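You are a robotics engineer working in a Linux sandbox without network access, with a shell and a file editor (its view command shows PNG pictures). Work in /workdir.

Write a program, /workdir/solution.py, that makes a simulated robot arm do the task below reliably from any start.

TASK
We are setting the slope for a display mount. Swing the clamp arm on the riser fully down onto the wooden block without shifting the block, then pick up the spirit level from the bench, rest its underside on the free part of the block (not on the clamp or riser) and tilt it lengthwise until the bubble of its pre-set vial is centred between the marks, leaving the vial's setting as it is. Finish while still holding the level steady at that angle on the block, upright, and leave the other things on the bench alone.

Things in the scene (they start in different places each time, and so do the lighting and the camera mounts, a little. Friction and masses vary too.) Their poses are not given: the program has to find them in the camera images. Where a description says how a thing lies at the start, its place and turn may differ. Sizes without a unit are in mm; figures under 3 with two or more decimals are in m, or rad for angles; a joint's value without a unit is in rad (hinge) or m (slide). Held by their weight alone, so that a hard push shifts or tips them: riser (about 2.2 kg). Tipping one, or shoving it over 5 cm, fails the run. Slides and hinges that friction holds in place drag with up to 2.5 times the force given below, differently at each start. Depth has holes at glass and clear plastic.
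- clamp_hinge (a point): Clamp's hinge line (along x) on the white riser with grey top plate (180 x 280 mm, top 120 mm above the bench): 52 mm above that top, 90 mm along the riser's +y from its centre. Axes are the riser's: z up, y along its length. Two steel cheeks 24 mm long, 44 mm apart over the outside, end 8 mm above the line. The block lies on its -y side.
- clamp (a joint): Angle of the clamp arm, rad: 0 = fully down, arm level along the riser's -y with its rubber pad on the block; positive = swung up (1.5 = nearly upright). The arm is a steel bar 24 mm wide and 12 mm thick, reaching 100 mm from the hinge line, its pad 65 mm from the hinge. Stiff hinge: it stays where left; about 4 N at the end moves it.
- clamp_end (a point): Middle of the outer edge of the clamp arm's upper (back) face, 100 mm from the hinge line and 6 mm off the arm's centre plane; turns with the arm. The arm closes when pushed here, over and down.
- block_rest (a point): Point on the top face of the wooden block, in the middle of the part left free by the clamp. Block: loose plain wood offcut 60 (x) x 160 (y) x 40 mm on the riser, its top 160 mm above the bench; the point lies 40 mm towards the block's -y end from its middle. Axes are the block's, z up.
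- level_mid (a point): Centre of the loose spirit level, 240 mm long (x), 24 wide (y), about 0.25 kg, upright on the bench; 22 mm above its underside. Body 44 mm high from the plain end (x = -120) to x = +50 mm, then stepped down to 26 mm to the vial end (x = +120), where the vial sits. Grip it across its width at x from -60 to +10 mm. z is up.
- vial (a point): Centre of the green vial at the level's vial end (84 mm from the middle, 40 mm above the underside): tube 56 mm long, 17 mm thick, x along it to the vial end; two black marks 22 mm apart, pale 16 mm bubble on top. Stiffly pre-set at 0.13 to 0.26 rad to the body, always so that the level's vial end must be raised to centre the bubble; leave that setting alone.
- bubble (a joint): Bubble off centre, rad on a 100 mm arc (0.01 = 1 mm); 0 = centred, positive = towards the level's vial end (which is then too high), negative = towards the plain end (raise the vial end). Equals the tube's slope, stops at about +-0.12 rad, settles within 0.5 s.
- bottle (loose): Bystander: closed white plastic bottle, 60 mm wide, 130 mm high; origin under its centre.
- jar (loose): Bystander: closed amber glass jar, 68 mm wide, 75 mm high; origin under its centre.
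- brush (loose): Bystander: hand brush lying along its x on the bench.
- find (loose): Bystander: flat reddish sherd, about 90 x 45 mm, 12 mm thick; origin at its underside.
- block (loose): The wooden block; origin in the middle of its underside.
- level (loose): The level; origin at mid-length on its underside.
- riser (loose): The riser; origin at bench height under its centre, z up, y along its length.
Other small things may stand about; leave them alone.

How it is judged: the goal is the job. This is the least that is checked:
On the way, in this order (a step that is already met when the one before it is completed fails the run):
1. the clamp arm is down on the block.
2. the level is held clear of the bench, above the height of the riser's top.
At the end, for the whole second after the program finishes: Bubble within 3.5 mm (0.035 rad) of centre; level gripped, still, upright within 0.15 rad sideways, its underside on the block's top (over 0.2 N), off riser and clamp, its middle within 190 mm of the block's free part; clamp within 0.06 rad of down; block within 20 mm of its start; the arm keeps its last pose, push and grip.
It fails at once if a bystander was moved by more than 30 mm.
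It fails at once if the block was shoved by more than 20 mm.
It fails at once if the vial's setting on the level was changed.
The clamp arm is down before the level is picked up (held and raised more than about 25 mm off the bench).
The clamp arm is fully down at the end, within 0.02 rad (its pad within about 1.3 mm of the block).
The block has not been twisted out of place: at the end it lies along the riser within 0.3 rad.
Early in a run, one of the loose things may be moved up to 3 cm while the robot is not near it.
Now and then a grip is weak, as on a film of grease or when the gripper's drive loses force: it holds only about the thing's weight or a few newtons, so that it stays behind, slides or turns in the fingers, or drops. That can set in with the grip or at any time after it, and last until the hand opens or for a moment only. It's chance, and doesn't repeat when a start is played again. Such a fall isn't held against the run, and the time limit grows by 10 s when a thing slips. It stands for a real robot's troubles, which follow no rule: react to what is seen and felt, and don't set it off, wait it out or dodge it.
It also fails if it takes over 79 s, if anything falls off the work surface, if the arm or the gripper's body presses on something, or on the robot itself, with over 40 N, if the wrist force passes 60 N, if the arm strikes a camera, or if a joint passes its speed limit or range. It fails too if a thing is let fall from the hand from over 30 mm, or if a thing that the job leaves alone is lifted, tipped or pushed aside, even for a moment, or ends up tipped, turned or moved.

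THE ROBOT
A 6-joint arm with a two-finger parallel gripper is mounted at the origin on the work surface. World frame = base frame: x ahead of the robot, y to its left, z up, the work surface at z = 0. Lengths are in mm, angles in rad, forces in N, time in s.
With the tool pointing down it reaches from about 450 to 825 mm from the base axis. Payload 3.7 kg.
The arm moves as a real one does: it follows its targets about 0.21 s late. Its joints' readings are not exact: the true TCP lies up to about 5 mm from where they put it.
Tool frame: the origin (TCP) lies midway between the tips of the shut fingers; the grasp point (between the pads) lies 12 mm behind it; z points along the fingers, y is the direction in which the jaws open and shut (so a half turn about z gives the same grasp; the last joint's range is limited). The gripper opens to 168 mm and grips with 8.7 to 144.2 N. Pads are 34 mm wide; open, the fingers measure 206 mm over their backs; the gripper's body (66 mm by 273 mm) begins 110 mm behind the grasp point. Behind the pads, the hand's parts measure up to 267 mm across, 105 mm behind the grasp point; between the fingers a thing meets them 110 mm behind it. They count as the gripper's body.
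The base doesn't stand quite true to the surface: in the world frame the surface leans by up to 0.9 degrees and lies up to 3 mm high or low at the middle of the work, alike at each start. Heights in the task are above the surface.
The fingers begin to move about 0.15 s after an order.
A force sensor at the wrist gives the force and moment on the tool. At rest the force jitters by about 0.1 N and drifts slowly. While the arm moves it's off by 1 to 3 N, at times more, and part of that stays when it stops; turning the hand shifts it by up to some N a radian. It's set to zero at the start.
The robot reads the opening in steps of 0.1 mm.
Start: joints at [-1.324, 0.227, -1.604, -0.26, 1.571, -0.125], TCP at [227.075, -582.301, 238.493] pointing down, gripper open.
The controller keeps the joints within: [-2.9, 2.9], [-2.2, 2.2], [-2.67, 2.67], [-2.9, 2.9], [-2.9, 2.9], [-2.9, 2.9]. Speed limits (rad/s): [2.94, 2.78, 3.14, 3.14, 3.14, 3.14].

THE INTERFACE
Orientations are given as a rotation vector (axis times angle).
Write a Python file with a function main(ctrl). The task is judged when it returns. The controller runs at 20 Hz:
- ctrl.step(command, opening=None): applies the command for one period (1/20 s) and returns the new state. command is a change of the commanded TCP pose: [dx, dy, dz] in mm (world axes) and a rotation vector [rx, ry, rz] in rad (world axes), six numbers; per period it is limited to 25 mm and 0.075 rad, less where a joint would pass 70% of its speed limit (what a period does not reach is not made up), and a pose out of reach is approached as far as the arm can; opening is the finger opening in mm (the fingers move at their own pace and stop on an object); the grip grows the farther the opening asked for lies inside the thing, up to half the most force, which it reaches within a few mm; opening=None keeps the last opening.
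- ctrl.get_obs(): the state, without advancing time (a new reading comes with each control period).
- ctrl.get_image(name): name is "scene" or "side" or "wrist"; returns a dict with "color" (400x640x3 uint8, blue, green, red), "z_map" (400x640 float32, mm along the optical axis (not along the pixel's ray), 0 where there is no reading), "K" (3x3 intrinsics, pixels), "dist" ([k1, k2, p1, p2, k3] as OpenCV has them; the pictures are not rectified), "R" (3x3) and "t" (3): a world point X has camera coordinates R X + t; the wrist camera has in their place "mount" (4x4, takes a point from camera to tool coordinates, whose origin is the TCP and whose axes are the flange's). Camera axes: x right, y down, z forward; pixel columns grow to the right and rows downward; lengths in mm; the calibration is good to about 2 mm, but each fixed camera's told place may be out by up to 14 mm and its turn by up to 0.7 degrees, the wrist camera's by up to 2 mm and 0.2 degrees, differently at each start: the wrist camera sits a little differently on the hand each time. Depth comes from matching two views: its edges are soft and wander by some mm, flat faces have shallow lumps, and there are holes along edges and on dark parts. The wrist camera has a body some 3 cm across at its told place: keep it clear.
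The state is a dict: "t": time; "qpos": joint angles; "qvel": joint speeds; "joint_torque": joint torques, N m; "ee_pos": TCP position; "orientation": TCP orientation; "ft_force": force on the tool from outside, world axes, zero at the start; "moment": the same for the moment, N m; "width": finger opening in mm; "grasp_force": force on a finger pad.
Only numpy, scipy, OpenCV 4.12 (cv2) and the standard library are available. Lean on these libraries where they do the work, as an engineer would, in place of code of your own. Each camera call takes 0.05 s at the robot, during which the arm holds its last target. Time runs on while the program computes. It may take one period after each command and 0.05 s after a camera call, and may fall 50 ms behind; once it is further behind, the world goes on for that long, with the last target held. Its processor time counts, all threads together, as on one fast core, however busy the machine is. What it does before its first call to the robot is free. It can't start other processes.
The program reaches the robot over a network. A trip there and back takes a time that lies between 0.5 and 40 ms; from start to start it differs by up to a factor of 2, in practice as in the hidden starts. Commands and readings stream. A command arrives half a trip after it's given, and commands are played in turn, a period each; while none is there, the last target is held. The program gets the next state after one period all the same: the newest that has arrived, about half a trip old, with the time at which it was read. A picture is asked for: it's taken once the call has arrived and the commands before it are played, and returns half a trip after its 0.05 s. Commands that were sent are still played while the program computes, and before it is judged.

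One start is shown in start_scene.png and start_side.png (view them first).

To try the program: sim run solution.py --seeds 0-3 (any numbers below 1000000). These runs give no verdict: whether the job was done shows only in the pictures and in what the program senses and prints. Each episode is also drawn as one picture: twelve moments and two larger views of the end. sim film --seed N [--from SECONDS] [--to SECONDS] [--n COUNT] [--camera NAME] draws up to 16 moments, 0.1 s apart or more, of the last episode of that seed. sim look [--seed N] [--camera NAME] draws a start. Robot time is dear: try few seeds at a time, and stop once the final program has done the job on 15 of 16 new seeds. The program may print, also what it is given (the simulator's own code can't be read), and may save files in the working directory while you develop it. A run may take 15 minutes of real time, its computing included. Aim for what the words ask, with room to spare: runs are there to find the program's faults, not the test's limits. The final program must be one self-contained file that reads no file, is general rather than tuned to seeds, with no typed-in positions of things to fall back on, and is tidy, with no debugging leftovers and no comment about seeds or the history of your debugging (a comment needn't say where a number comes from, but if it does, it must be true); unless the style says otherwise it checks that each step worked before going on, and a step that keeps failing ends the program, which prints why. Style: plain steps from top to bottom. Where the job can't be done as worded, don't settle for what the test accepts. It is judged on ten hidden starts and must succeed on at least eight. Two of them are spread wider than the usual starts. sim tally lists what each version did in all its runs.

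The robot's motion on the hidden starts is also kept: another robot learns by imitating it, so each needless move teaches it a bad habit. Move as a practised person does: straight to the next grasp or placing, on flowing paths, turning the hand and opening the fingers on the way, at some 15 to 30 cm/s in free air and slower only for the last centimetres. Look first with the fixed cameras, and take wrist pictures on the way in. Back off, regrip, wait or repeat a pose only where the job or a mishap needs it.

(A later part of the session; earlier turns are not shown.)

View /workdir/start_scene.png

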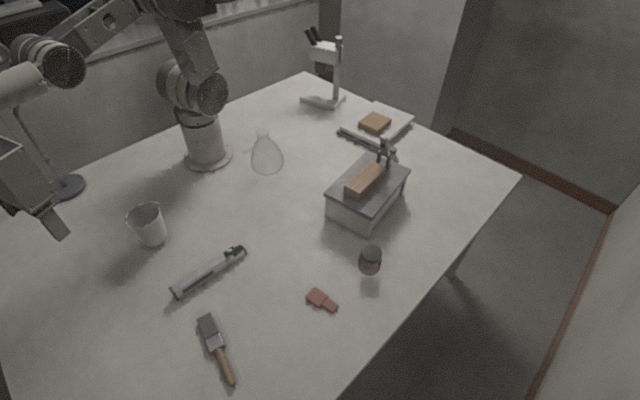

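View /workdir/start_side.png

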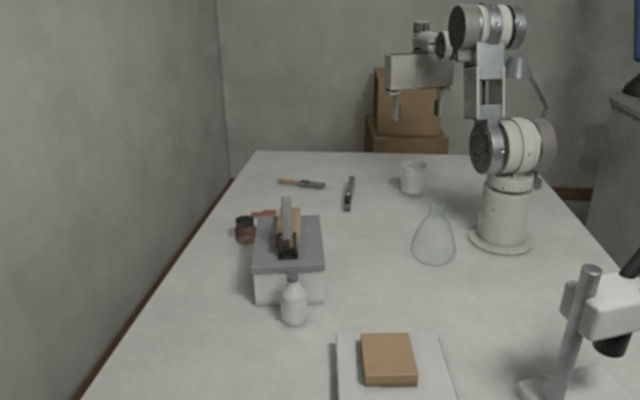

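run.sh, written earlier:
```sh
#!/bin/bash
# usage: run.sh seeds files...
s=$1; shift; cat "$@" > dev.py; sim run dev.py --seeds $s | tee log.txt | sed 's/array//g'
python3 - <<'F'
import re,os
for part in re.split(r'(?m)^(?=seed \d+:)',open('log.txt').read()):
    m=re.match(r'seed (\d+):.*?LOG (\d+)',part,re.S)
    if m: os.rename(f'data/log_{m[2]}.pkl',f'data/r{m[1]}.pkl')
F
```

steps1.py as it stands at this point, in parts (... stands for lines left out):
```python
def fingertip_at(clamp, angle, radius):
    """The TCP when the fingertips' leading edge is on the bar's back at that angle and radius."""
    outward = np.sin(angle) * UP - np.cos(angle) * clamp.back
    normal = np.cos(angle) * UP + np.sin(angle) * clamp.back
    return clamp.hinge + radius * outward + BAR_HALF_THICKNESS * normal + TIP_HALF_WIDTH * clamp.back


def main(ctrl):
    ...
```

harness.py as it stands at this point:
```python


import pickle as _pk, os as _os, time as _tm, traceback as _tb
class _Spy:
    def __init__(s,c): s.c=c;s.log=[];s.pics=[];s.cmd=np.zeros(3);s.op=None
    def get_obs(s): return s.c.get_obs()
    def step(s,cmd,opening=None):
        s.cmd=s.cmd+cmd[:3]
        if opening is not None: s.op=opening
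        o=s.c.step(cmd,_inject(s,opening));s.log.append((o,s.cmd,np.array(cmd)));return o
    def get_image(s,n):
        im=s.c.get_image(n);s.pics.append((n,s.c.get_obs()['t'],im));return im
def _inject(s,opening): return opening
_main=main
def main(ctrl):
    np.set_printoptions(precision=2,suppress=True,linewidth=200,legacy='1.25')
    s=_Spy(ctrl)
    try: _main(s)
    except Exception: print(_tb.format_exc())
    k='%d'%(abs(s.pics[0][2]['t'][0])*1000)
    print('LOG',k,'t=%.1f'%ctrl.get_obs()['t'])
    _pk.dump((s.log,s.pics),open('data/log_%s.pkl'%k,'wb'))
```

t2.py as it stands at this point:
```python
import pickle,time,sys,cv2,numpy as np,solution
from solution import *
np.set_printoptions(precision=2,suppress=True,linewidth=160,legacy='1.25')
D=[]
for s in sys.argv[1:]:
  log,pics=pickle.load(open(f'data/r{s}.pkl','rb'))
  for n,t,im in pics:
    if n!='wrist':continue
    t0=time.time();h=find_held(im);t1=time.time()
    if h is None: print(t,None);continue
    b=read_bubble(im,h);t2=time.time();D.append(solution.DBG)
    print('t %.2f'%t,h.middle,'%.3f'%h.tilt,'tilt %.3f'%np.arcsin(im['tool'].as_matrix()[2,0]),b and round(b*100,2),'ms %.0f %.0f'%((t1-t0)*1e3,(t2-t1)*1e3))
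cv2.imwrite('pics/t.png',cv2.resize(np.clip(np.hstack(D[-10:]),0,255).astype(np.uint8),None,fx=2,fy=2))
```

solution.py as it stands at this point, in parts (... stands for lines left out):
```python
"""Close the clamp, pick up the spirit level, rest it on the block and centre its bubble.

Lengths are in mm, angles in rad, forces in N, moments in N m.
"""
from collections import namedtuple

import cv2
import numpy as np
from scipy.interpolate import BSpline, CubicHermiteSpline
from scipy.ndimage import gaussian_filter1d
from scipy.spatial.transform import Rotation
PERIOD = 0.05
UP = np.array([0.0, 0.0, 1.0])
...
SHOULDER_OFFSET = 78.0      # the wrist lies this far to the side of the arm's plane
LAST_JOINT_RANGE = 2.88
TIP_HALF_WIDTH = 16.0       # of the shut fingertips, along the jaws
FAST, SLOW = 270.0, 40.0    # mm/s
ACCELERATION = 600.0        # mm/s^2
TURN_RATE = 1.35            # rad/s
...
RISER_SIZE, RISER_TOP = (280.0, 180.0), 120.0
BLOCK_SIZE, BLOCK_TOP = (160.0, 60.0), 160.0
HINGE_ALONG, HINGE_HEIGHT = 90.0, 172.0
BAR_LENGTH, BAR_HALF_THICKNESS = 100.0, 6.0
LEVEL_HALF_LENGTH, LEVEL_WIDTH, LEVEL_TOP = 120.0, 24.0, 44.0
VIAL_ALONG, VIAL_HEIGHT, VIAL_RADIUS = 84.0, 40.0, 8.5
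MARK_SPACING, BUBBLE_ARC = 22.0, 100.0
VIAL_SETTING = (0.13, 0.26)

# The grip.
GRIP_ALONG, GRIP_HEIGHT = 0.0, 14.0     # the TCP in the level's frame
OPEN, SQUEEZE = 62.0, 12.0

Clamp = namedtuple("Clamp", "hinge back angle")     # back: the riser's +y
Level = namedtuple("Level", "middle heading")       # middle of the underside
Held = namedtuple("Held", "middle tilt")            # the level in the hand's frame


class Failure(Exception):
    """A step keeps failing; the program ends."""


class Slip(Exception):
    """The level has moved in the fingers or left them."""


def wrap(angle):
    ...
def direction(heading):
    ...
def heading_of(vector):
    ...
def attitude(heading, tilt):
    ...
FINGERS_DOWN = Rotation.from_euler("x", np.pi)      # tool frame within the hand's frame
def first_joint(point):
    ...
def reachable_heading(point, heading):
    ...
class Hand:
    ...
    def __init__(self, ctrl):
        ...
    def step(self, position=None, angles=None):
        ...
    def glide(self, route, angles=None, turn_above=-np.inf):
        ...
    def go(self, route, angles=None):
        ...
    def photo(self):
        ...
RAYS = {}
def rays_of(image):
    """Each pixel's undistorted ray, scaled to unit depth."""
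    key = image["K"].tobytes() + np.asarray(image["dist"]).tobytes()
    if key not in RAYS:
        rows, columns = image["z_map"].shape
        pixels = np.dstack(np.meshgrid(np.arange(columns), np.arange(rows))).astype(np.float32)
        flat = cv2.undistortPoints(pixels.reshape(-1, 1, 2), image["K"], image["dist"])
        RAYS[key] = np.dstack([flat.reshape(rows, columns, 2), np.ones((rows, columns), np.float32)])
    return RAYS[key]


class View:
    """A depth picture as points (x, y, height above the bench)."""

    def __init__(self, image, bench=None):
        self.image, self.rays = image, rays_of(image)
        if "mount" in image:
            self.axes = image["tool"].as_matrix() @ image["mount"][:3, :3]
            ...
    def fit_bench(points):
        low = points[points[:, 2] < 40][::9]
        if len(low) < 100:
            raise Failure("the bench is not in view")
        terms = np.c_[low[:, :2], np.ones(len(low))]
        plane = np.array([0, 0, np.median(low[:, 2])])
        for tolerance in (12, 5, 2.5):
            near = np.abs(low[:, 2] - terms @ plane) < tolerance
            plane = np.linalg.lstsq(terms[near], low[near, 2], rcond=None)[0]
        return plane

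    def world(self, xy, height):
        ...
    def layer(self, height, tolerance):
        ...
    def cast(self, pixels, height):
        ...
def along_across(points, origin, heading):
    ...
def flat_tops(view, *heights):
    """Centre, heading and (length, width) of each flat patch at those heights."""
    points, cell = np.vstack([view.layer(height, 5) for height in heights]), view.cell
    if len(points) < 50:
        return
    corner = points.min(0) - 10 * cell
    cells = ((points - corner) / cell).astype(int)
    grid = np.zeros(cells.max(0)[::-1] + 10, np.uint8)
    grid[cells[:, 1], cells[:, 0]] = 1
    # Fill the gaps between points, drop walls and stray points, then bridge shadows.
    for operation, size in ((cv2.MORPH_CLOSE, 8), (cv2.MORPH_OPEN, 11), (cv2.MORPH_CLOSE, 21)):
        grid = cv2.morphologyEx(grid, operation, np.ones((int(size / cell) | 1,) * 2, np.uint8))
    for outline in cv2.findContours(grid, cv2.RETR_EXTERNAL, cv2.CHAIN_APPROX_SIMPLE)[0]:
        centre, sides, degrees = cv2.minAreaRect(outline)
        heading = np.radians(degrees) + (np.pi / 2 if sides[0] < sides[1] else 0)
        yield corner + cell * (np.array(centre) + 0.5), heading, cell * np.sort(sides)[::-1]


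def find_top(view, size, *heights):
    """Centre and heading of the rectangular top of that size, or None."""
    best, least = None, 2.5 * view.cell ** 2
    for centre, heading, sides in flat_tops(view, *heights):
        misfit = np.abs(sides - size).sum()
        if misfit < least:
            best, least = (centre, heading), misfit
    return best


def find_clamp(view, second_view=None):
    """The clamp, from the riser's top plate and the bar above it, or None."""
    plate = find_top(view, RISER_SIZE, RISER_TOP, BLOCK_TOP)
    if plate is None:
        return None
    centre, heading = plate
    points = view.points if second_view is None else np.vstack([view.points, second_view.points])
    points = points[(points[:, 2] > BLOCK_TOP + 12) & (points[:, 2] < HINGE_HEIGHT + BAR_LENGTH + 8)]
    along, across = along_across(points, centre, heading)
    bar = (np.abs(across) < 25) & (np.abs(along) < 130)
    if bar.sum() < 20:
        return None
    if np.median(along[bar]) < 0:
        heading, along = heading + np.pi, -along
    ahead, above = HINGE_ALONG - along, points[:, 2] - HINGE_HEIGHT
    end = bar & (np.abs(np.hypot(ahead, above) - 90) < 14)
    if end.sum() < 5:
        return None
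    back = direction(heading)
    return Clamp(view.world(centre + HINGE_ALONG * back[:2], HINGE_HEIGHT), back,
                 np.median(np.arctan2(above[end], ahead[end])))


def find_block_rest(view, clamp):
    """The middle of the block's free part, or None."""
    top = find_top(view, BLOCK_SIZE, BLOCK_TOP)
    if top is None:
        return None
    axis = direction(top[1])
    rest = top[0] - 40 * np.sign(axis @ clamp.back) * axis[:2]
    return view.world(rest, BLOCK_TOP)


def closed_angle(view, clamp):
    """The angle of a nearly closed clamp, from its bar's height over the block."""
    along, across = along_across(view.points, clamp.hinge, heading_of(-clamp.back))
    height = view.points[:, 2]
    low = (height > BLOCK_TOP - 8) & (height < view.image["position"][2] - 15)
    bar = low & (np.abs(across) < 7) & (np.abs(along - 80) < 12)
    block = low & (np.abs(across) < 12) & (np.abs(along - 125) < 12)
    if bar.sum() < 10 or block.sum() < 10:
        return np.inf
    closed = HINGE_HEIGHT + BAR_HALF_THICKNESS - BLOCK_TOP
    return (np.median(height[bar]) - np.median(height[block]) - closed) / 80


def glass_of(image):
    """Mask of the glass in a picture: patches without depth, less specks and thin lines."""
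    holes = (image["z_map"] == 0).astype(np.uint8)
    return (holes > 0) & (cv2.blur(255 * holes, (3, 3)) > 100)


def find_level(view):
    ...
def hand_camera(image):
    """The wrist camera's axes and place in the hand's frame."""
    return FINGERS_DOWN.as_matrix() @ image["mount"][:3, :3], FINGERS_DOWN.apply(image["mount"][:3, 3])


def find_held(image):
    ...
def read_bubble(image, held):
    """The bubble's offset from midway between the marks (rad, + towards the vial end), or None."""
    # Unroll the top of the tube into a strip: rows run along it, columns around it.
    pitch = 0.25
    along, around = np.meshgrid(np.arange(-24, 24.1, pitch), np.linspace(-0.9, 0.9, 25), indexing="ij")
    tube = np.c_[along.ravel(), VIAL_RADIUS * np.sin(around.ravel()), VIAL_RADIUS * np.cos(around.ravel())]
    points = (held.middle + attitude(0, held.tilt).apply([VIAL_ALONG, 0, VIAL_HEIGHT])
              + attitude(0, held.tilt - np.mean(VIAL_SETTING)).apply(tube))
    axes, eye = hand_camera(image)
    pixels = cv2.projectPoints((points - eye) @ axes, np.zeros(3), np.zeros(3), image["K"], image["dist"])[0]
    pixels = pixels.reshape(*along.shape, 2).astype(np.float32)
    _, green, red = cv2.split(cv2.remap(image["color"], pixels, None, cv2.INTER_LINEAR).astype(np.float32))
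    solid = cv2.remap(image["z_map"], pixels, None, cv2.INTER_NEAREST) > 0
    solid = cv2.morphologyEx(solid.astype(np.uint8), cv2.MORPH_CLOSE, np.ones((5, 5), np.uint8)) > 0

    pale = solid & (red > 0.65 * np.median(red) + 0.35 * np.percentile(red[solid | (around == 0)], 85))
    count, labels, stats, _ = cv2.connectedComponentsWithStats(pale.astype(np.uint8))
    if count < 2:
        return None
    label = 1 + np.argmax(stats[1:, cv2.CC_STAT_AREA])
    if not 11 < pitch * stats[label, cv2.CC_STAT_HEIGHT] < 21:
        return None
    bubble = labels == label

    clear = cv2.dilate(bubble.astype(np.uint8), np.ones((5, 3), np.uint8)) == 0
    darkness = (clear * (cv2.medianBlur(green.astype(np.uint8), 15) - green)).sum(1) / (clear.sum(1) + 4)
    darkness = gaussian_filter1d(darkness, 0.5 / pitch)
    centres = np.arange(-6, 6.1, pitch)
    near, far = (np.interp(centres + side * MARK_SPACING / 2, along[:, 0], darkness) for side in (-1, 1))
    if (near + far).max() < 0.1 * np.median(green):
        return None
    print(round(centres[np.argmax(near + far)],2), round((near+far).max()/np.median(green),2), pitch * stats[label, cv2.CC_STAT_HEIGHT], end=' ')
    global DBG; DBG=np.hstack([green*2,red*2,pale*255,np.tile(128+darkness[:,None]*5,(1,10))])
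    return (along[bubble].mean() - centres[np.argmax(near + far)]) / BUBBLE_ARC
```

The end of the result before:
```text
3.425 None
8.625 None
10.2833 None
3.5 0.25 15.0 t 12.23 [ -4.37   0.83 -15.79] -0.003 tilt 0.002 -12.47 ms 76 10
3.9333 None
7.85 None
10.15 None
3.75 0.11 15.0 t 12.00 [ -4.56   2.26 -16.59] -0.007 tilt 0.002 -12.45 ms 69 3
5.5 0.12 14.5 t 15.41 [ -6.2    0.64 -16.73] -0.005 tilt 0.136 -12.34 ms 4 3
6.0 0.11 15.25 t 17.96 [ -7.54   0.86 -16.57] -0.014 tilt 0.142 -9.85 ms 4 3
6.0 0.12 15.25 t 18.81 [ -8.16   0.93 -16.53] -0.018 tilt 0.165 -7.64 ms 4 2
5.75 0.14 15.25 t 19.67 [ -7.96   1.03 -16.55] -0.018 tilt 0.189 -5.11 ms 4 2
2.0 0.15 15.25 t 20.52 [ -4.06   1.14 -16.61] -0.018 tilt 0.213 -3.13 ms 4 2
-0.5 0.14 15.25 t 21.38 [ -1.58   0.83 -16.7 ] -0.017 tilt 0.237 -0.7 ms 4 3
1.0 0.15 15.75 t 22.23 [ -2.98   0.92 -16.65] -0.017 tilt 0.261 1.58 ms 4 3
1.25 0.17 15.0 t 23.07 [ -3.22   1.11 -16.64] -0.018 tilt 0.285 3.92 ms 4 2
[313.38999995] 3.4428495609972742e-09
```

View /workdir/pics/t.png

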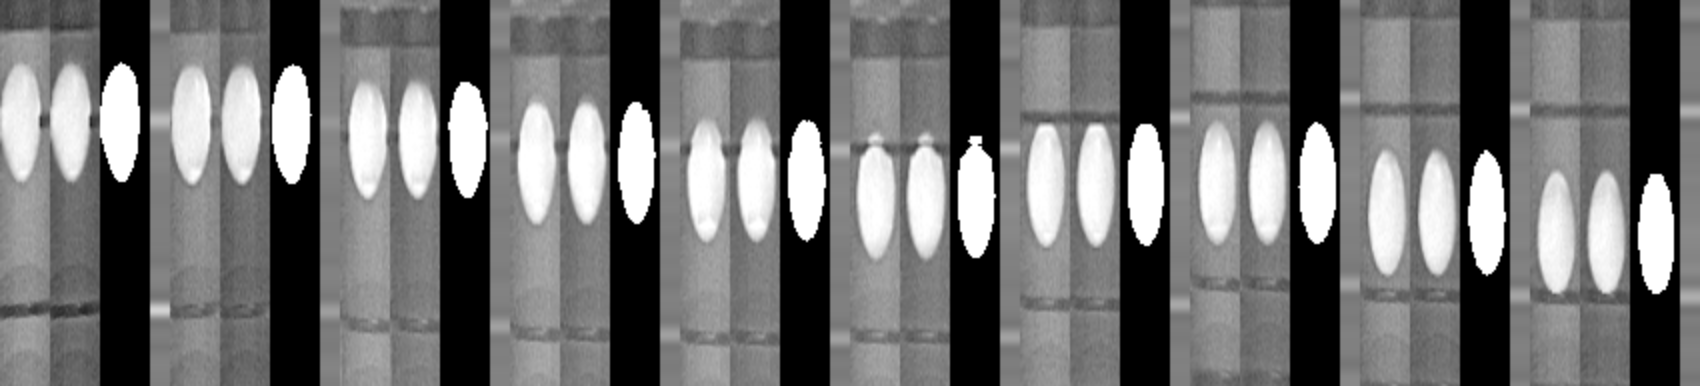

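```bash
cd /workdir; cat > solution.py <<'E'
"""Close the clamp, pick up the spirit level, rest it on the block and centre its bubble.

The level is rested on the lower edge of its plain end (its heel) and pivoted about it.
Lengths are in mm, angles in rad, forces in N. The steps are listed in main, at the end.
"""
from collections import deque, namedtuple

import cv2
import numpy as np
from scipy.interpolate import BSpline, CubicHermiteSpline
from scipy.ndimage import gaussian_filter1d
from scipy.spatial.transform import Rotation

PERIOD = 0.05
UP = np.array([0.0, 0.0, 1.0])
TRIES = 4

# The robot.
WRIST_OFFSET = 78.0         # the wrist lies this far to the side of the arm's plane
WRIST_TO_TCP = 313.4
LAST_JOINT_RANGE = 2.88
TIP_HALF_WIDTH = 16.0       # of the shut fingertips, along the jaws
BODY_BEHIND_TCP = 117.0
FAST, CREEP = 270.0, 10.0   # mm/s
ACCELERATION = 600.0        # mm/s^2
TURN_RATE = 1.35            # rad/s
FINGERS_DOWN = Rotation.from_euler("x", np.pi)      # the tool frame within the hand's frame

# The things.
RISER_SIZE, RISER_TOP = (280.0, 180.0), 120.0
BLOCK_SIZE, BLOCK_TOP, REST_ALONG = (160.0, 60.0), 160.0, 40.0
HINGE_ALONG, HINGE_HEIGHT = 90.0, 172.0
BAR_LENGTH, BAR_HALF_THICKNESS = 100.0, 6.0
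LEVEL_HALF_LENGTH, LEVEL_WIDTH, LEVEL_TOP, STEP_ALONG = 120.0, 24.0, 44.0, 50.0
VIAL_ALONG, VIAL_HEIGHT, VIAL_RADIUS, VIAL_SETTING = 84.0, 40.0, 8.5, 0.195
MARK_SPACING, BUBBLE_ARC = 22.0, 100.0

# The way the job is done.
CLAMP_FORCE = 19.0          # more than the stiffest hinge drags with
GRIP_HEIGHT = 13.0          # of the TCP over the level's underside, at its middle
SHUT, OPEN, SQUEEZE = 0.0, 62.0, 12.0
FIRM_GRIP = 35.0
FIRST_TILT = 0.15
HEEL_FORCE = 5.0
BUBBLE_TOLERANCE = 0.008

Clamp = namedtuple("Clamp", "hinge back angle")     # back: the riser's +y
Level = namedtuple("Level", "middle heading")       # middle of the underside, in the world
Held = namedtuple("Held", "middle tilt")            # the same, in the hand's frame


class Failure(Exception):
    """A step keeps failing; the program ends."""


class Mishap(Exception):
    """The level is not held as it should be and has to be gripped anew."""


# ---------------------------------------------------------------- geometry

def wrap(angle):
    return (angle + np.pi) % (2 * np.pi) - np.pi


def direction(heading):
    return np.array([np.cos(heading), np.sin(heading), 0.0])


def heading_of(vector):
    return np.arctan2(vector[1], vector[0])


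def attitude(heading, tilt):
    """The hand's frame: x along the heading, raised by the tilt; z back along the fingers."""
    return Rotation.from_euler("ZY", [heading, -tilt])


def along_across(points, origin, heading):
    axis, offsets = direction(heading), points[:, :2] - origin[:2]
    return offsets @ axis[:2], offsets @ [-axis[1], axis[0]]


def first_joint(wrist):
    """The base joint's angle; the last joint's is this less the hand's heading."""
    return heading_of(wrist) - np.arcsin(WRIST_OFFSET / np.hypot(*wrist[:2]))


def heel_of(held):
    return held.middle - attitude(0, held.tilt).apply([LEVEL_HALF_LENGTH, 0, 0])


# ---------------------------------------------------------------- moving

class Hand:
    """Keeps the commanded pose (position; heading and tilt) and moves it along smooth paths."""

    def __init__(self, ctrl):
        self.ctrl = ctrl
        self.state = ctrl.get_obs()
        self.position = self.state["ee_pos"].copy()
        self.angles = np.array([self.state["qpos"][0] - self.state["qpos"][5], 0.0])
        self.velocity, self.rates = np.zeros(3), np.zeros(2)
        self.opening = None
        self.recent_lift = deque(maxlen=13)

    @property
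    def lift(self):
        """The upward force on the tool."""
        return self.state["ft_force"][2]

    @property
    def holds_level(self):
        return abs(self.state["width"] - LEVEL_WIDTH) < 4

    def heading_for(self, point, heading):
        """The heading nearest to the wanted one that the last joint allows over the point."""
        base = first_joint(point)
        turn, present = wrap(heading - base), self.angles[0] - base
        if abs(turn) > 3.0 and abs(present) > 2.5:
            turn = np.pi * np.sign(present)
        return base + np.clip(turn, -LAST_JOINT_RANGE, LAST_JOINT_RANGE)

    def step(self, position=None, angles=None):
        position = self.position if position is None else position
        angles = np.array(self.angles if angles is None else angles, float)
        base = first_joint(position + attitude(*angles).apply(WRIST_TO_TCP * UP))
        angles[0] = np.clip(angles[0], base - LAST_JOINT_RANGE, base + LAST_JOINT_RANGE)
        shift = position - self.position
        turn = (attitude(*angles) * attitude(*self.angles).inv()).as_rotvec()
        self.velocity, self.rates = shift / PERIOD, (angles - self.angles) / PERIOD
        self.position, self.angles = position, angles
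        self.state = self.ctrl.step(np.r_[shift, turn], self.opening)
        self.recent_lift.append(self.lift)

    def wait(self, seconds):
        for _ in range(round(seconds / PERIOD)):
            self.step()

    def halt(self):
        """Brake, and let the arm catch up."""
        for _ in range(3):
            self.step(self.position + 0.5 * PERIOD * self.velocity,
                      self.angles + 0.5 * PERIOD * self.rates)
        self.wait(0.2)

    def glide(self, route, angles=None, turn_above=-np.inf):
        """Follow a route of (point, speed) with rounded corners, yielding after each period.

        The path carries on from the present velocity and reaches the last point at that
        point's speed. The hand turns to the angles on the way, once it is above turn_above.
        """
        speed, end_speed = np.linalg.norm(self.velocity), route[-1][1]
        knots = [np.r_[self.position, max(speed, route[0][1], 100)]]
        if speed > 20:
            lead = min(0.15, 0.4 * np.linalg.norm(route[0][0] - self.position) / speed)
            knots.append(np.r_[self.position + lead * self.velocity, knots[0][3]])
        knots = np.array(knots + [np.r_[point, limit] for point, limit in route])
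        knots[-1, 3] = max(end_speed, 0.5 * knots[-2, 3])
        degree = min(2, len(knots) - 1)
        spans = np.r_[[0] * degree, np.linspace(0, 1, len(knots) - degree + 1), [1] * degree]
        samples = BSpline(spans, knots, degree)(np.linspace(0, 1, 200))
        path, limits = samples[:, :3], samples[:, 3]

        # Go as fast as the limits, the bends and the acceleration allow, unless the turn takes longer.
        chords = np.diff(path, axis=0)
        lengths = np.linalg.norm(chords, axis=1) + 1e-9
        bends = np.linalg.norm(np.diff(chords / lengths[:, None], axis=0), axis=1) / lengths[1:]
        limits[1:-1] = np.minimum(limits[1:-1], np.sqrt(ACCELERATION / (bends + 1e-9)) + 5)
        gain = 2 * ACCELERATION * np.r_[0, np.cumsum(lengths)]
        angles = self.angles if angles is None else np.asarray(angles, float)
        turn_time = 1.5 * np.linalg.norm(angles - self.angles) / TURN_RATE
        first = np.argmax(path[:-20, 2] > turn_above)
        for cruise in FAST * 0.95 ** np.arange(70):
            squares = np.maximum(np.minimum(limits, cruise) ** 2, speed ** 2 - gain)
            squares[0], squares[-1] = speed ** 2, min(squares[-1], end_speed ** 2)
            squares = np.minimum.accumulate(squares - gain) + gain
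            squares = np.minimum.accumulate((squares + gain)[::-1])[::-1] - gain
            speeds = np.sqrt(np.maximum(squares, 1e-6))
            times = np.r_[0, np.cumsum(2 * lengths / (speeds[1:] + speeds[:-1]))]
            if times[-1] - times[first] >= turn_time:
                break
        count = int(np.ceil(max(times[-1], turn_time) / PERIOD))
        times *= count * PERIOD / times[-1]
        turn = CubicHermiteSpline([times[first], times[-1]], [self.angles, angles],
                                  [self.rates * (first == 0), np.zeros(2)])
        for time in PERIOD * np.arange(1, count + 1):
            self.step(np.array([np.interp(time, times, axis) for axis in path.T]),
                      turn(max(time, times[first])))
            yield

    def go(self, route, angles=None, turn_above=-np.inf):
        for _ in self.glide(route, angles, turn_above):
            pass

    def touch_down(self, depth):
        """Creep down until something bears. Returns the lift felt before that, or None."""
        for _ in range(round(depth / (CREEP * PERIOD))):
            unloaded = np.median(self.recent_lift)
            self.step(self.position - CREEP * PERIOD * UP)
            if self.lift > unloaded + 2.5:
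                self.step(self.position + 0.12 * CREEP * UP)    # take back what the lag would add
                return unloaded
        return None

    def photo(self):
        """A wrist picture, with the tool's pose at the start of the camera's 0.05 s."""
        before = self.state
        image = self.ctrl.get_image("wrist")
        after = self.state = self.ctrl.get_obs()
        share = 1 - PERIOD / max(after["t"] - before["t"], PERIOD)
        tools = Rotation.from_rotvec([before["orientation"], after["orientation"]])
        image["position"] = (1 - share) * before["ee_pos"] + share * after["ee_pos"]
        image["tool"] = tools.mean([1 - share, share])
        return image


# ---------------------------------------------------------------- seeing the bench

RAYS = {}


def rays_of(image):
    """Each pixel's undistorted ray, scaled to unit depth."""
    key = image["K"].tobytes() + image["dist"].tobytes()
    if key not in RAYS:
        rows, columns = image["z_map"].shape
        pixels = np.dstack(np.meshgrid(np.arange(columns), np.arange(rows))).astype(np.float32)
        flat = cv2.undistortPoints(pixels.reshape(-1, 1, 2), image["K"], image["dist"])
        RAYS[key] = np.dstack([flat.reshape(rows, columns, 2), np.ones((rows, columns), np.float32)])
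    return RAYS[key]


def glass_of(image):
    """Mask of the glass in a picture: patches without depth, less specks and thin lines."""
    holes = (image["z_map"] == 0).astype(np.uint8)
    return (holes > 0) & (cv2.blur(255 * holes, (3, 3)) > 100)


class View:
    """A depth picture as points (x, y, height above the bench)."""

    def __init__(self, image):
        self.image, self.rays = image, rays_of(image)
        if "mount" in image:
            self.axes = image["tool"].as_matrix() @ image["mount"][:3, :3]
            self.eye = image["position"] + image["tool"].apply(image["mount"][:3, 3])
            stride, self.cell, nearest = 2, 2.5, 245      # nearer than this are the fingers
        else:
            self.axes, self.eye = image["R"].T, -image["R"].T @ image["t"]
            stride, self.cell, nearest = 1, 4.0, 0
        depth = image["z_map"][::stride, ::stride]
        seen = depth > nearest
        points = (self.rays[::stride, ::stride][seen] * depth[seen, None]) @ self.axes.T + self.eye
        reach = np.hypot(points[:, 0], points[:, 1])
        points = points[(reach > 200) & (reach < 1000) & (points[:, 0] > 50) & (points[:, 2] > -50)]

        low = points[points[:, 2] < 40][::9]
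        if len(low) < 100:
            raise Failure("the bench is not in view")
        terms = np.c_[low[:, :2], np.ones(len(low))]
        self.bench = np.array([0, 0, np.median(low[:, 2])])
        for tolerance in (12, 5, 2.5):
            near = np.abs(low[:, 2] - terms @ self.bench) < tolerance
            self.bench = np.linalg.lstsq(terms[near], low[near, 2], rcond=None)[0]
        points[:, 2] -= points[:, :2] @ self.bench[:2] + self.bench[2]
        self.points = points

    def world(self, xy, height):
        return np.r_[xy[:2], xy[:2] @ self.bench[:2] + self.bench[2] + height]

    def layer(self, height):
        return self.points[np.abs(self.points[:, 2] - height) < 5, :2]

    def cast(self, mask, height):
        """Where the rays of the masked pixels meet the given height."""
        rays = self.rays[mask] @ self.axes.T
        normal = np.r_[-self.bench[:2], 1]
        depth = (height + self.bench[2] - normal @ self.eye) / (rays @ normal)
        return (self.eye + depth[:, None] * rays)[:, :2]


def flat_tops(view, *heights):
    """Centre, heading and (length, width) of each flat patch at those heights."""
    points, cell = np.vstack([view.layer(height) for height in heights]), view.cell
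    if len(points) < 50:
        return
    corner = points.min(0) - 10 * cell
    cells = ((points - corner) / cell).astype(int)
    grid = np.zeros(cells.max(0)[::-1] + 10, np.uint8)
    grid[cells[:, 1], cells[:, 0]] = 1
    # Fill the gaps between points, drop walls and stray points, then bridge shadows.
    for operation, size in ((cv2.MORPH_CLOSE, 8), (cv2.MORPH_OPEN, 11), (cv2.MORPH_CLOSE, 21)):
        grid = cv2.morphologyEx(grid, operation, np.ones((int(size / cell) | 1,) * 2, np.uint8))
    for outline in cv2.findContours(grid, cv2.RETR_EXTERNAL, cv2.CHAIN_APPROX_SIMPLE)[0]:
        centre, sides, degrees = cv2.minAreaRect(outline)
        heading = np.radians(degrees) + (np.pi / 2 if sides[0] < sides[1] else 0)
        yield corner + cell * (np.array(centre) + 0.5), heading, cell * np.sort(sides)[::-1]


def find_top(view, size, *heights):
    """Centre and heading of the rectangular top of that size, or None."""
    best, least = None, 2.8 * view.cell ** 2
    for centre, heading, sides in flat_tops(view, *heights):
        misfit = np.abs(sides - size).sum()
        if misfit < least:
            best, least = (centre, heading), misfit
    return best


def find_clamp(view, *more_views):
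    """The clamp, from the riser's top plate and the bar above it, or None."""
    plate = find_top(view, RISER_SIZE, RISER_TOP, BLOCK_TOP)
    if plate is None:
        return None
    centre, heading = plate
    points = np.vstack([each.points for each in (view, *more_views)])
    points = points[(points[:, 2] > HINGE_HEIGHT) & (points[:, 2] < HINGE_HEIGHT + BAR_LENGTH + 8)]
    along, across = along_across(points, centre, heading)
    bar = (np.abs(across) < 25) & (np.abs(along) < 130)
    if bar.sum() < 20:
        return None
    if np.median(along[bar]) < 0:
        heading, along = heading + np.pi, -along
    ahead, above = HINGE_ALONG - along, points[:, 2] - HINGE_HEIGHT
    end = bar & (np.abs(np.hypot(ahead, above) - 0.9 * BAR_LENGTH) < 14)
    if end.sum() < 5:
        return None
    back = direction(heading)
    return Clamp(view.world(centre + HINGE_ALONG * back[:2], HINGE_HEIGHT), back,
                 np.median(np.arctan2(above[end], ahead[end])))


def find_block_rest(view, clamp):
    """The middle of the block's free part, or None."""
    top = find_top(view, BLOCK_SIZE, BLOCK_TOP)
    if top is None:
        return None
    axis = direction(top[1])
    return view.world(top[0] - REST_ALONG * np.sign(axis @ clamp.back) * axis[:2], BLOCK_TOP)


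def clamp_gap(view, clamp):
    """The angle of a nearly closed clamp, from its bar's height over the block."""
    along, across = along_across(view.points, clamp.hinge, heading_of(-clamp.back))
    height = view.points[:, 2]
    bar = (height > HINGE_HEIGHT - 4) & (np.abs(across) < 8) & (np.abs(along - 75) < 18)
    block = (np.abs(height - BLOCK_TOP) < 8) & (np.abs(across) < 30) & (np.abs(along - 85) < 35)
    if bar.sum() < 10 or block.sum() < 10:
        return np.inf
    closed = HINGE_HEIGHT + BAR_HALF_THICKNESS - BLOCK_TOP
    return (np.median(height[bar]) - np.median(height[block]) - closed) / np.median(along[bar])


def find_level(view):
    """The upright level, from its top face and the vial at one end of that, or None."""
    mask = glass_of(view.image)
    for support in (0, RISER_TOP, BLOCK_TOP):
        glass, top = view.cast(mask, support + LEVEL_TOP), view.layer(support + LEVEL_TOP)
        best, most = None, 5
        for origin, heading, (length, width) in flat_tops(view, support + LEVEL_TOP):
            if not (100 < length < 250 and width < 42):
                continue
            for _ in range(2):
                along, across = along_across(top, origin, heading)
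                face = (np.abs(along) < length / 2 - 8) & (np.abs(across) < 22)
                slope, offset = np.polyfit(along[face], across[face], 1)
                origin = origin + offset * direction(heading + np.pi / 2)[:2]
                heading += np.arctan(slope)
            for way in (heading, heading + np.pi):
                along, across = along_across(glass, origin, way)
                vial = along[(np.abs(across) < 13) & (np.abs(along - length / 2 - 5) < 65)]
                if len(vial) > most:
                    most = len(vial)
                    vial = vial[np.abs(vial - np.percentile(vial, 50, method="nearest")) < 36]
                    middle = np.percentile(vial, [3, 97]).mean() - VIAL_ALONG
                    best = Level(view.world(origin + middle * direction(way)[:2], support), wrap(way))
        if best is not None:
            return best
    return None


def grip_point(view, level):
    """Where the TCP goes: low on the level, unless something tall stands under the gripper's body."""
    along, across = along_across(view.points, level.middle, level.heading)
    heights = np.sort(view.points[(np.abs(along) < 38) & (np.abs(across) < 142), 2])
    tallest = view.world(level.middle, heights[-10] if len(heights) > 10 else 0)[2] - level.middle[2]
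    height = max(GRIP_HEIGHT, tallest + 3 - BODY_BEHIND_TCP)
    if height > LEVEL_TOP - 10:
        raise Failure("there is no room for the gripper's body beside the level")
    return level.middle + height * UP


# ---------------------------------------------------------------- seeing the level in the hand

def hand_camera(image):
    """The wrist camera's axes and place in the hand's frame."""
    return FINGERS_DOWN.as_matrix() @ image["mount"][:3, :3], FINGERS_DOWN.apply(image["mount"][:3, 3])


def find_held(image):
    """The level between the fingers, from its top face and the step at that face's end, or None."""
    axes, eye = hand_camera(image)
    depth = image["z_map"]
    near = (depth > 140) & (depth < 280)
    x, y, z = ((rays_of(image)[near] * depth[near, None]) @ axes.T + eye).T
    strip = (np.abs(y) < 7) & (x > -12) & (x < 34)
    if strip.sum() < 500:
        return None
    face = strip
    for tolerance in (4, 1.5, 1.5):
        slope, height = np.polyfit(x[face], z[face], 1)
        on_plane = np.abs(z - slope * x - height) < tolerance
        face = strip & on_plane
        if face.sum() < 0.6 * strip.sum():
            return None
    run = np.sort(x[on_plane & (np.abs(y) < 5) & (x > 0)])
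    end = run[np.argmax(np.diff(run, append=np.inf) > 1.5)]
    if abs(end - STEP_ALONG) > 30:
        return None
    side = np.percentile(y[on_plane & (np.abs(y) < 18) & (np.abs(x - end + 12) < 10)], [2, 98]).mean()
    tilt = np.arctan(slope)
    step = np.array([end, side, slope * end + height])
    return Held(step - attitude(0, tilt).apply([STEP_ALONG, 0, LEVEL_TOP]), tilt)


def read_bubble(image, held):
    """The bubble's offset from midway between the marks (rad, + towards the vial end), or None."""
    # Unroll the top of the tube into a strip: rows run along it, columns around it.
    pitch = 0.25
    rows = np.arange(-24, 24.1, pitch)
    along, around = np.meshgrid(rows, np.linspace(-0.9, 0.9, 25), indexing="ij")
    tube = np.dstack([along, VIAL_RADIUS * np.sin(around), VIAL_RADIUS * np.cos(around)])
    points = (held.middle + attitude(0, held.tilt).apply([VIAL_ALONG, 0, VIAL_HEIGHT])
              + attitude(0, held.tilt - VIAL_SETTING).apply(tube.reshape(-1, 3)))
    axes, eye = hand_camera(image)
    pixels, _ = cv2.projectPoints((points - eye) @ axes, np.zeros(3), np.zeros(3), image["K"], image["dist"])
    pixels = pixels.reshape(*along.shape, 2).astype(np.float32)
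    _, green, red = cv2.split(cv2.remap(image["color"], pixels, None, cv2.INTER_LINEAR))
    solid = (cv2.remap(image["z_map"], pixels, None, cv2.INTER_NEAREST) > 0).astype(np.uint8)

    # The bubble is pale and, unlike a glint on the glass, has depth.
    pale = red > 0.65 * np.median(red) + 0.35 * np.percentile(red, 92)
    pale = pale & cv2.morphologyEx(solid, cv2.MORPH_CLOSE, np.ones((5, 5), np.uint8))
    count, labels, stats, _ = cv2.connectedComponentsWithStats(pale)
    if count < 2:
        return None
    label = 1 + np.argmax(stats[1:, cv2.CC_STAT_AREA])
    if not 11 < pitch * stats[label, cv2.CC_STAT_HEIGHT] < 21:
        return None
    bubble = labels == label

    # The marks are a pair of lines that are darker than the tube and have depth too.
    clear = cv2.dilate(bubble.astype(np.uint8), np.ones((5, 3), np.uint8)) == 0
    darkness = 1 - green / (cv2.medianBlur(green, 15) + 1.0)
    lines = (clear * (darkness + 0.3 * solid)).sum(1) / (clear.sum(1) + 4)
    lines = gaussian_filter1d(lines, 0.5 / pitch)
    centres = np.arange(-5, 5.1, pitch)
    pairs = sum(np.interp(centres + side * MARK_SPACING / 2, rows, lines) for side in (-1, 1))
    if pairs.max() - np.median(pairs) < 0.08:
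        return None
    return (along[bubble].mean() - centres[np.argmax(pairs)]) / BUBBLE_ARC


# ---------------------------------------------------------------- the clamp

def survey(ctrl):
    """Find the clamp and the level roughly, with the fixed cameras."""
    rays_of(ctrl.get_image("wrist"))        # worked out now, not while the arm moves
    for _ in range(TRIES):
        scene, side = View(ctrl.get_image("scene")), View(ctrl.get_image("side"))
        clamp = find_clamp(scene, side) or find_clamp(side, scene)
        level = find_level(scene) or find_level(side)
        if clamp and level:
            return clamp, level
    raise Failure("the fixed cameras do not show the " + ("level" if clamp else "riser and its clamp"))


def clamp_angles(hand, clamp):
    """The jaws lie along the bar; the wrist camera is on the side away from the robot."""
    heading = heading_of(clamp.back) + np.pi / 2
    if direction(heading) @ clamp.hinge < 0:
        heading += np.pi
    return hand.heading_for(clamp.hinge, heading), 0


def swing_round(start, goal):
    """A point midway that keeps the path as far from the robot's base as its ends are."""
    middle = (start + goal) / 2
    radius = min(np.hypot(*start[:2]), np.hypot(*goal[:2]), 560)
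    middle[:2] *= max(1, radius / np.hypot(*middle[:2]))
    middle[2] = max(start[2], goal[2])
    return middle


def approach_clamp(hand, clamp):
    """Shut the fingers, come in over the block and measure the clamp and block on the way."""
    hand.opening = SHUT
    angles = clamp_angles(hand, clamp)
    over_block = clamp.hinge - 120 * clamp.back + 140 * UP - 10 * direction(angles[0])
    route = [(over_block, 0)]
    if np.linalg.norm(over_block - hand.position) > 250:
        lead_in = over_block - 70 * clamp.back
        route = [(swing_round(hand.position, lead_in), FAST), (lead_in, FAST), (over_block, 200)]
    for attempt in range(TRIES):
        hand.go(route, angles)
        view = View(hand.photo())
        seen = find_clamp(view)
        rest = find_block_rest(view, seen) if seen else None
        if rest is not None:
            return seen, rest
        route = [(over_block + (attempt + 1) * (15 * UP + 15 * clamp.back), 0)]
    raise Failure("the wrist camera does not show the riser, clamp and block")


def fingertips_at(clamp, angle, radius):
    """The TCP when the fingertips' leading edge is on the bar's back at that angle and radius."""
    outward = np.sin(angle) * UP - np.cos(angle) * clamp.back
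    normal = np.cos(angle) * UP + np.sin(angle) * clamp.back
    return clamp.hinge + radius * outward + BAR_HALF_THICKNESS * normal + TIP_HALF_WIDTH * clamp.back


def push_clamp(hand, clamp):
    """Reach over the bar and sweep it down with the fingertips until it is felt to stop."""
    # The fingertips slide a little towards the hinge, so that friction presses the riser down.
    sweep = zip(np.linspace(clamp.angle + 0.22, 0.02, 8), np.linspace(93, 82, 8))
    arc = [fingertips_at(clamp, angle, radius) for angle, radius in sweep]
    over = arc[0] + 6 * clamp.back
    over[2] = clamp.hinge[2] + BAR_LENGTH * np.sin(clamp.angle) + 40
    route = [(over, 200)] + [(point, 100) for point in arc[:-1]] + [(arc[-1], CREEP)]
    for _ in hand.glide(route, clamp_angles(hand, clamp)):
        if np.linalg.norm(hand.state["ft_force"]) > CLAMP_FORCE + 6:
            return
    while hand.lift < CLAMP_FORCE and hand.position[2] > arc[-1][2] - 12:
        hand.step(hand.position - 1.2 * CREEP * PERIOD * UP)


def close_clamp(hand, clamp, level):
    """Close the clamp and check it while leaving for the level. Returns it and the resting point."""
    for _ in range(TRIES):
        clamp, rest = approach_clamp(hand, clamp)
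        push_clamp(hand, clamp)
        hand.velocity = np.zeros(3)
        away = 60 * direction(heading_of(level.middle - hand.position))
        hand.go([(hand.position + 85 * UP, FAST), (hand.position + 100 * UP + away, 220)])
        view = View(hand.photo())
        if clamp_gap(view, clamp) < 0.016:
            rest_now = find_block_rest(view, clamp)
            return clamp, rest if rest_now is None else rest_now
        print("the clamp is not fully down")
    raise Failure("the clamp does not close")


# ---------------------------------------------------------------- the level

def approach_level(hand, level):
    """Open and turn the hand on the way to the level, measuring it on the way down.

    Returns the level and the point at which to grip it.
    """
    hand.opening = OPEN
    height = 175
    for _ in range(TRIES + 1):
        above = level.middle + height * UP
        route = [(above, 150)]
        if np.hypot(*(above - hand.position)[:2]) > 60:
            lead_in = np.r_[above[:2], max(above[2] + 50, min(hand.position[2], 270))]
            route = [(swing_round(hand.position, lead_in), FAST), (lead_in, FAST), (above, 180)]
        hand.go(route, (hand.heading_for(level.middle, level.heading), 0))
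        view = View(hand.photo())
        seen = find_level(view)
        if seen is None:
            level, height = search_level(hand), 175
        elif (np.linalg.norm(seen.middle - level.middle) < 40
              and abs(wrap(seen.heading - level.heading)) < 0.2):
            return seen, grip_point(view, seen)
        else:
            level, height = seen, 135
    raise Failure("the wrist camera does not find the level where it should be")


def search_level(hand):
    """Look for the level from above, and with the fixed cameras."""
    hand.halt()
    hand.go([(np.r_[hand.position[:2], max(hand.position[2], 290)], 0)], (hand.angles[0], 0))
    hand.wait(0.2)
    for _ in range(TRIES):
        level = (find_level(View(hand.photo())) or find_level(View(hand.ctrl.get_image("scene")))
                 or find_level(View(hand.ctrl.get_image("side"))))
        if level:
            return level
        hand.wait(0.3)
    raise Failure("the level is not to be seen standing upright")


def grip_level(hand, level, point):
    """Go down around the level and grip it, with the vial under the wrist camera."""
    drop = hand.position[2] - point[2]
    route = [(point + 0.55 * drop * UP, 200), (point + 0.2 * drop * UP, 120), (point, 0)]
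    start = hand.state["ft_force"]
    for _ in hand.glide(route, (hand.heading_for(point, level.heading), 0)):
        if np.linalg.norm(hand.state["ft_force"] - start) > 12:
            hand.velocity = np.zeros(3)
            hand.go([(hand.position + 50 * UP, 0)])
            raise Mishap("the hand met something on its way down")
    hand.opening = SQUEEZE
    for _ in range(20):
        hand.step()
        if hand.holds_level and hand.state["grasp_force"] > FIRM_GRIP:
            break
    return check_grip(hand)


def check_grip(hand, gripped=None):
    """The level's pose in the hand, if the grip is firm and it has not moved since it was gripped."""
    held = find_held(hand.photo())
    if not hand.holds_level or held is None:
        raise Mishap("the level is not between the fingers")
    if hand.state["grasp_force"] < FIRM_GRIP:
        raise Mishap("the grip is weak")
    if gripped and (np.linalg.norm(held.middle - gripped.middle) > 5 or abs(held.tilt - gripped.tilt) > 0.05):
        raise Mishap("the level has slipped in the fingers")
    return held


def least_turn(hand, point, allowed):
    """Of the allowed headings over the point, the one nearest to the hand's."""
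    headings = [heading for heading in first_joint(point) + np.linspace(-2.6, 2.6, 105) if allowed(heading)]
    if not headings:
        raise Failure("the block is out of reach")
    return min(headings, key=lambda heading: abs(heading - hand.angles[0]))


def carry(hand, goal, angles):
    """Glide up, across and down to just over the goal, turning once the level is clear."""
    start = hand.position
    top = goal[2] + 45
    route = [(goal + 45 * UP, 200), (goal + 5 * UP, CREEP)]
    if start[2] < top:
        corner = start + 0.25 * (goal - start)
        corner[2] = top + 10
        route = [(start + 0.5 * (top - start[2]) * UP, FAST), (corner, FAST)] + route
    return hand.glide(route, angles, turn_above=min(max(start[2] + 20, 160), top - 15))


def rest_on_block(hand, gripped, clamp, rest):
    """Carry the level over and lower its heel onto the block. Returns the lift felt before contact."""
    def allowed(heading):
        reach = np.hypot(*(rest + LEVEL_HALF_LENGTH * direction(heading))[:2])
        return direction(heading) @ clamp.back < 0.35 and 450 < reach < 820

    angles = least_turn(hand, rest, allowed), FIRST_TILT - gripped.tilt
    check_height = hand.position[2] + 15
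    for _ in carry(hand, rest - attitude(*angles).apply(heel_of(gripped)), angles):
        if not hand.holds_level:
            raise Mishap("the level has left the fingers")
        if hand.state["ee_pos"][2] > check_height:
            check_grip(hand, gripped)
            check_height = np.inf
    check_grip(hand, gripped)
    unloaded = hand.touch_down(14)
    if unloaded is None:
        raise Mishap("the level does not bear on the block")
    return unloaded


def pivot(hand, held, change, unloaded):
    """Tilt the level about its heel, keeping the heel pressed down, and let the bubble settle."""
    heel, (heading, tilt) = heel_of(held), hand.angles
    anchor = hand.position + attitude(heading, tilt).apply(heel)
    duration = 0.2 + abs(change) / 0.15
    for time in np.arange(PERIOD, duration + 0.65, PERIOD):
        share = min(time / duration, 1)
        angles = heading, tilt + change * share ** 2 * (3 - 2 * share)
        anchor = anchor + 0.012 * (hand.lift - unloaded - HEEL_FORCE) * UP
        hand.step(anchor - attitude(*angles).apply(heel), angles)
        if not hand.holds_level:
            raise Mishap("the level has left the fingers")


def centre_bubble(hand, gripped, unloaded):
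    """Tilt by what the bubble shows until it is centred with the heel bearing on the block."""
    for _ in range(2 * TRIES):
        image = hand.photo()
        held = check_grip(hand, gripped)
        offset = read_bubble(image, held)
        bearing = abs(hand.lift - unloaded - HEEL_FORCE) < 2
        if offset is not None and abs(offset) < BUBBLE_TOLERANCE and bearing and hand.settled:
            return offset
        pivot(hand, held, 0 if offset is None else -offset, unloaded)
    raise Failure("the bubble does not come to rest between the marks")
E
python3 - <<'E'
s=open('/workdir/solution.py').read()
s=s.replace('''def check_grip(hand, gripped=None):
    """The level's pose in the hand, if the grip is firm and it has not moved since it was gripped."""
    held = find_held(hand.photo())
''','''def check_grip(hand, image, gripped=None):
    """The level's pose in the hand, if the grip is firm and it has not moved since it was gripped."""
    held = find_held(image)
''').replace("return check_grip(hand)","return check_grip(hand, hand.photo())").replace("held = check_grip(hand, gripped)","held = check_grip(hand, image, gripped)").replace("check_grip(hand, gripped)","check_grip(hand, hand.photo(), gripped)")
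s=s.replace('''    for _ in range(2 * TRIES):
        image = hand.photo()''','''    for attempt in range(2 * TRIES):
        image = hand.photo()''').replace("if offset is not None and abs(offset) < BUBBLE_TOLERANCE and bearing and hand.settled:","if attempt > 0 and bearing and offset is not None and abs(offset) < BUBBLE_TOLERANCE:")
s+='''

def set_down(hand, level, clamp, rest):
    """Lay a badly held level flat: where it stood if that is still near, or else across the block."""
    held = find_held(hand.photo()) or Held(-GRIP_HEIGHT * UP, 0)
    if np.hypot(*(hand.position - level.middle)[:2]) < 40:
        angles = hand.angles[0], -held.tilt
        goal = level.middle - attitude(*angles).apply(held.middle)
        motion = hand.glide([(goal + 5 * UP, CREEP)], angles)
    else:
        angles = least_turn(hand, rest, lambda heading: abs(direction(heading) @ clamp.back) < 0.1), -held.tilt
        motion = carry(hand, rest - attitude(*angles).apply(held.middle), angles)
    for _ in motion:
        if not hand.holds_level:
            return
    hand.touch_down(12)


def recover(hand, level, clamp, rest):
    """Let go of the level safely and find it again. Returns it and the point at which to grip it."""
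    hand.halt()
    if hand.holds_level:
        set_down(hand, level, clamp, rest)
    if hand.holds_level:
        hand.opening = 2 * LEVEL_WIDTH
        hand.wait(0.5)
        image = hand.photo()
        held = find_held(image)
        if held is not None and abs(held.tilt + hand.angles[1]) < 0.06:
            middle = image["position"] + attitude(*hand.angles).apply(held.middle)
            return Level(middle, hand.angles[0]), middle + GRIP_HEIGHT * UP
    hand.opening = OPEN
    return approach_level(hand, search_level(hand))


# ---------------------------------------------------------------- the job

def main(ctrl):
    hand = Hand(ctrl)
    try:
        clamp, level = survey(ctrl)
        clamp, rest = close_clamp(hand, clamp, level)
        level, point = approach_level(hand, level)
        for _ in range(TRIES):
            try:
                gripped = grip_level(hand, level, point)
                unloaded = rest_on_block(hand, gripped, clamp, rest)
                offset = centre_bubble(hand, gripped, unloaded)
                print(f"done: bubble {BUBBLE_ARC * offset:+.1f} mm off centre, "
                      f"tilt {hand.angles[1] + gripped.tilt:.3f} rad, "
                      f"{hand.lift - unloaded:.1f} N on the block")
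                return
            except Mishap as mishap:
                print(f"gripping anew: {mishap}")
                level, point = recover(hand, level, clamp, rest)
        raise Failure("the level keeps slipping")
    except Failure as failure:
        print(f"stopped: {failure}")
'''
open('/workdir/solution.py','w').write(s)
h=open('/workdir/harness.py').read()
h=h.replace("_main=main",'''_S=[None]
def _trace(name):
    f=globals()[name]
    def g(*a,**k):
        r=f(*a,**k)
        x=r
        if isinstance(r,tuple): x=' '.join(str(np.round(v,3 if np.ndim(v)==0 else 1)) for v in r)
        elif isinstance(r,float): x='%.4f'%r
        print('%5.2f %s %s'%(_S[0].get_obs()['t'],name,x));return r
    globals()[name]=g
for _n in ['find_clamp','find_block_rest','clamp_gap','find_level','grip_point','find_held','read_bubble']: _trace(_n)
_main=main''').replace("    s=_Spy(ctrl)\n","    s=_S[0]=_Spy(ctrl)\n").replace("s.pics[0][2]['t'][0]","[p for p in s.pics if p[0]=='scene'][0][2]['t'][0]")
open('/workdir/harness.py','w').write(h)
E
sed -i 's/;D.append(solution.DBG)//;/imwrite/d' t2.py; python3 t2.py 4 1
```

```text
3.425 None
8.625 None
10.2833 None
t 12.23 [ -2.57   0.41 -15.8 ] -0.002 tilt 0.002 -12.33 ms 75 23
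3.9333 None
7.85 None
10.15 None
t 12.00 [ -2.2    1.58 -16.61] -0.007 tilt 0.002 -12.11 ms 35 4
t 15.41 [ -1.98   1.49 -16.75] -0.004 tilt 0.136 -11.79 ms 4 2
t 17.96 [ -2.06   1.81 -16.65] -0.014 tilt 0.142 -9.95 ms 4 2
t 18.81 [ -2.29   1.47 -16.64] -0.018 tilt 0.165 -8.11 ms 4 2
t 19.67 [ -2.45   1.71 -16.65] -0.018 tilt 0.189 -5.47 ms 4 2
t 20.52 [ -2.47   1.42 -16.64] -0.018 tilt 0.213 -3.21 ms 4 2
t 21.38 [ -2.34   1.56 -16.68] -0.017 tilt 0.237 -0.96 ms 3 2
t 22.23 [ -2.33   1.34 -16.66] -0.017 tilt 0.261 1.39 ms 3 2
t 23.07 [ -2.37   1.48 -16.65] -0.017 tilt 0.285 3.79 ms 4 2
```

```bash
cd /workdir; ./run.sh 0,2,5,8 solution.py harness.py
```

```text
seed 0: ran (11.98 s, 0.18 s of it while the program computed)
  peaks (forces smoothed over 0.04 s; joint_speed as a share of its limit): {'wrist_N': 30.06, 'joint_speed': 0.45}
  printed:
     0.35 find_clamp [563.6 209.9 191.2] [0.3 0.9 0. ] 1.121
     0.35 find_level [ 541.5 -125.9   14.6] 2.618
     3.51 find_clamp [568.3 213.6 176.9] [0.3 0.9 0. ] 1.083
     3.51 find_block_rest [520.85  64.29 163.41]
     7.28 clamp_gap 0.0051
     7.28 find_block_rest [521.35  64.14 164.15]
    10.68 find_level [ 555.4 -147.7    2.1] 2.61
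    stopped: there is no room for the gripper's body beside the level
    LOG 434235 t=10.7
seed 2: ran (9.96 s, 0.19 s of it while the program computed)
  peaks (forces smoothed over 0.04 s; joint_speed as a share of its limit): {'wrist_N': 23.98, 'joint_speed': 0.2}
  printed:
     0.29 find_clamp [628.2 236.2 176. ] [-0.1  1.   0. ] 0.967
     0.29 find_level [ 547.  -153.9   -2.4] -0.949
     3.70 find_clamp [631.1 231.9 176.7] [-0.1  1.   0. ] 0.976
     3.70 find_block_rest [640.1   74.17 163.59]
     7.10 clamp_gap -0.0026
     7.10 find_block_rest [640.52  72.72 163.57]
     8.60 find_level [ 563.6 -157.4    2.3] -0.968
    stopped: there is no room for the gripper's body beside the level
    LOG 431566 t=8.6
seed 5: ran (11.97 s, 0.26 s of it while the program computed)
  peaks (forces smoothed over 0.04 s; joint_speed as a share of its limit): {'wrist_N': 24.71, 'joint_speed': 0.35}
  printed:
     0.33 find_clamp [622.2 245.3 173.9] [-0.1  1.   0. ] 0.848
     0.33 find_level [ 630.1 -294.2    1. ] -2.946
     3.77 find_clamp [629.2 252.  176. ] [-0.1  1.   0. ] 0.871
     3.77 find_block_rest [632.15  89.96 162.63]
     7.08 clamp_gap 0.0004
     7.08 find_block_rest [634.01  90.48 162.37]
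    10.58 find_level [ 606.2 -276.2    0.7] -2.956
    stopped: there is no room for the gripper's body beside the level
    LOG 441438 t=10.6
seed 8: ran (11.05 s, 0.17 s of it while the program computed)
  peaks (forces smoothed over 0.04 s; joint_speed as a share of its limit): {'wrist_N': 26.02, 'joint_speed': 0.33}
  printed:
     0.33 find_clamp [405.8 375.9 160.8] [-0.5  0.8  0. ] 0.954
     0.33 find_level [ 514.4 -241.6  -10.3] 1.386
     4.14 find_clamp [391.2 383.7 178.4] [-0.5  0.8  0. ] 0.897
     4.14 find_block_rest [482.24 251.47 165.01]
     7.39 clamp_gap 0.0015
     7.39 find_block_rest [484.49 248.86 165.1 ]
     9.75 find_level [ 514.5 -238.2    0.3] 1.368
    stopped: there is no room for the gripper's body beside the level
    LOG 411697 t=9.8
seed 0 drawn, picture: /workdir/pics/film_19_0.png
seed 2 drawn, picture: /workdir/pics/film_19_2.png
seed 5 drawn, picture: /workdir/pics/film_19_5.png
seed 8 drawn, picture: /workdir/pics/film_19_8.png
4 run
```

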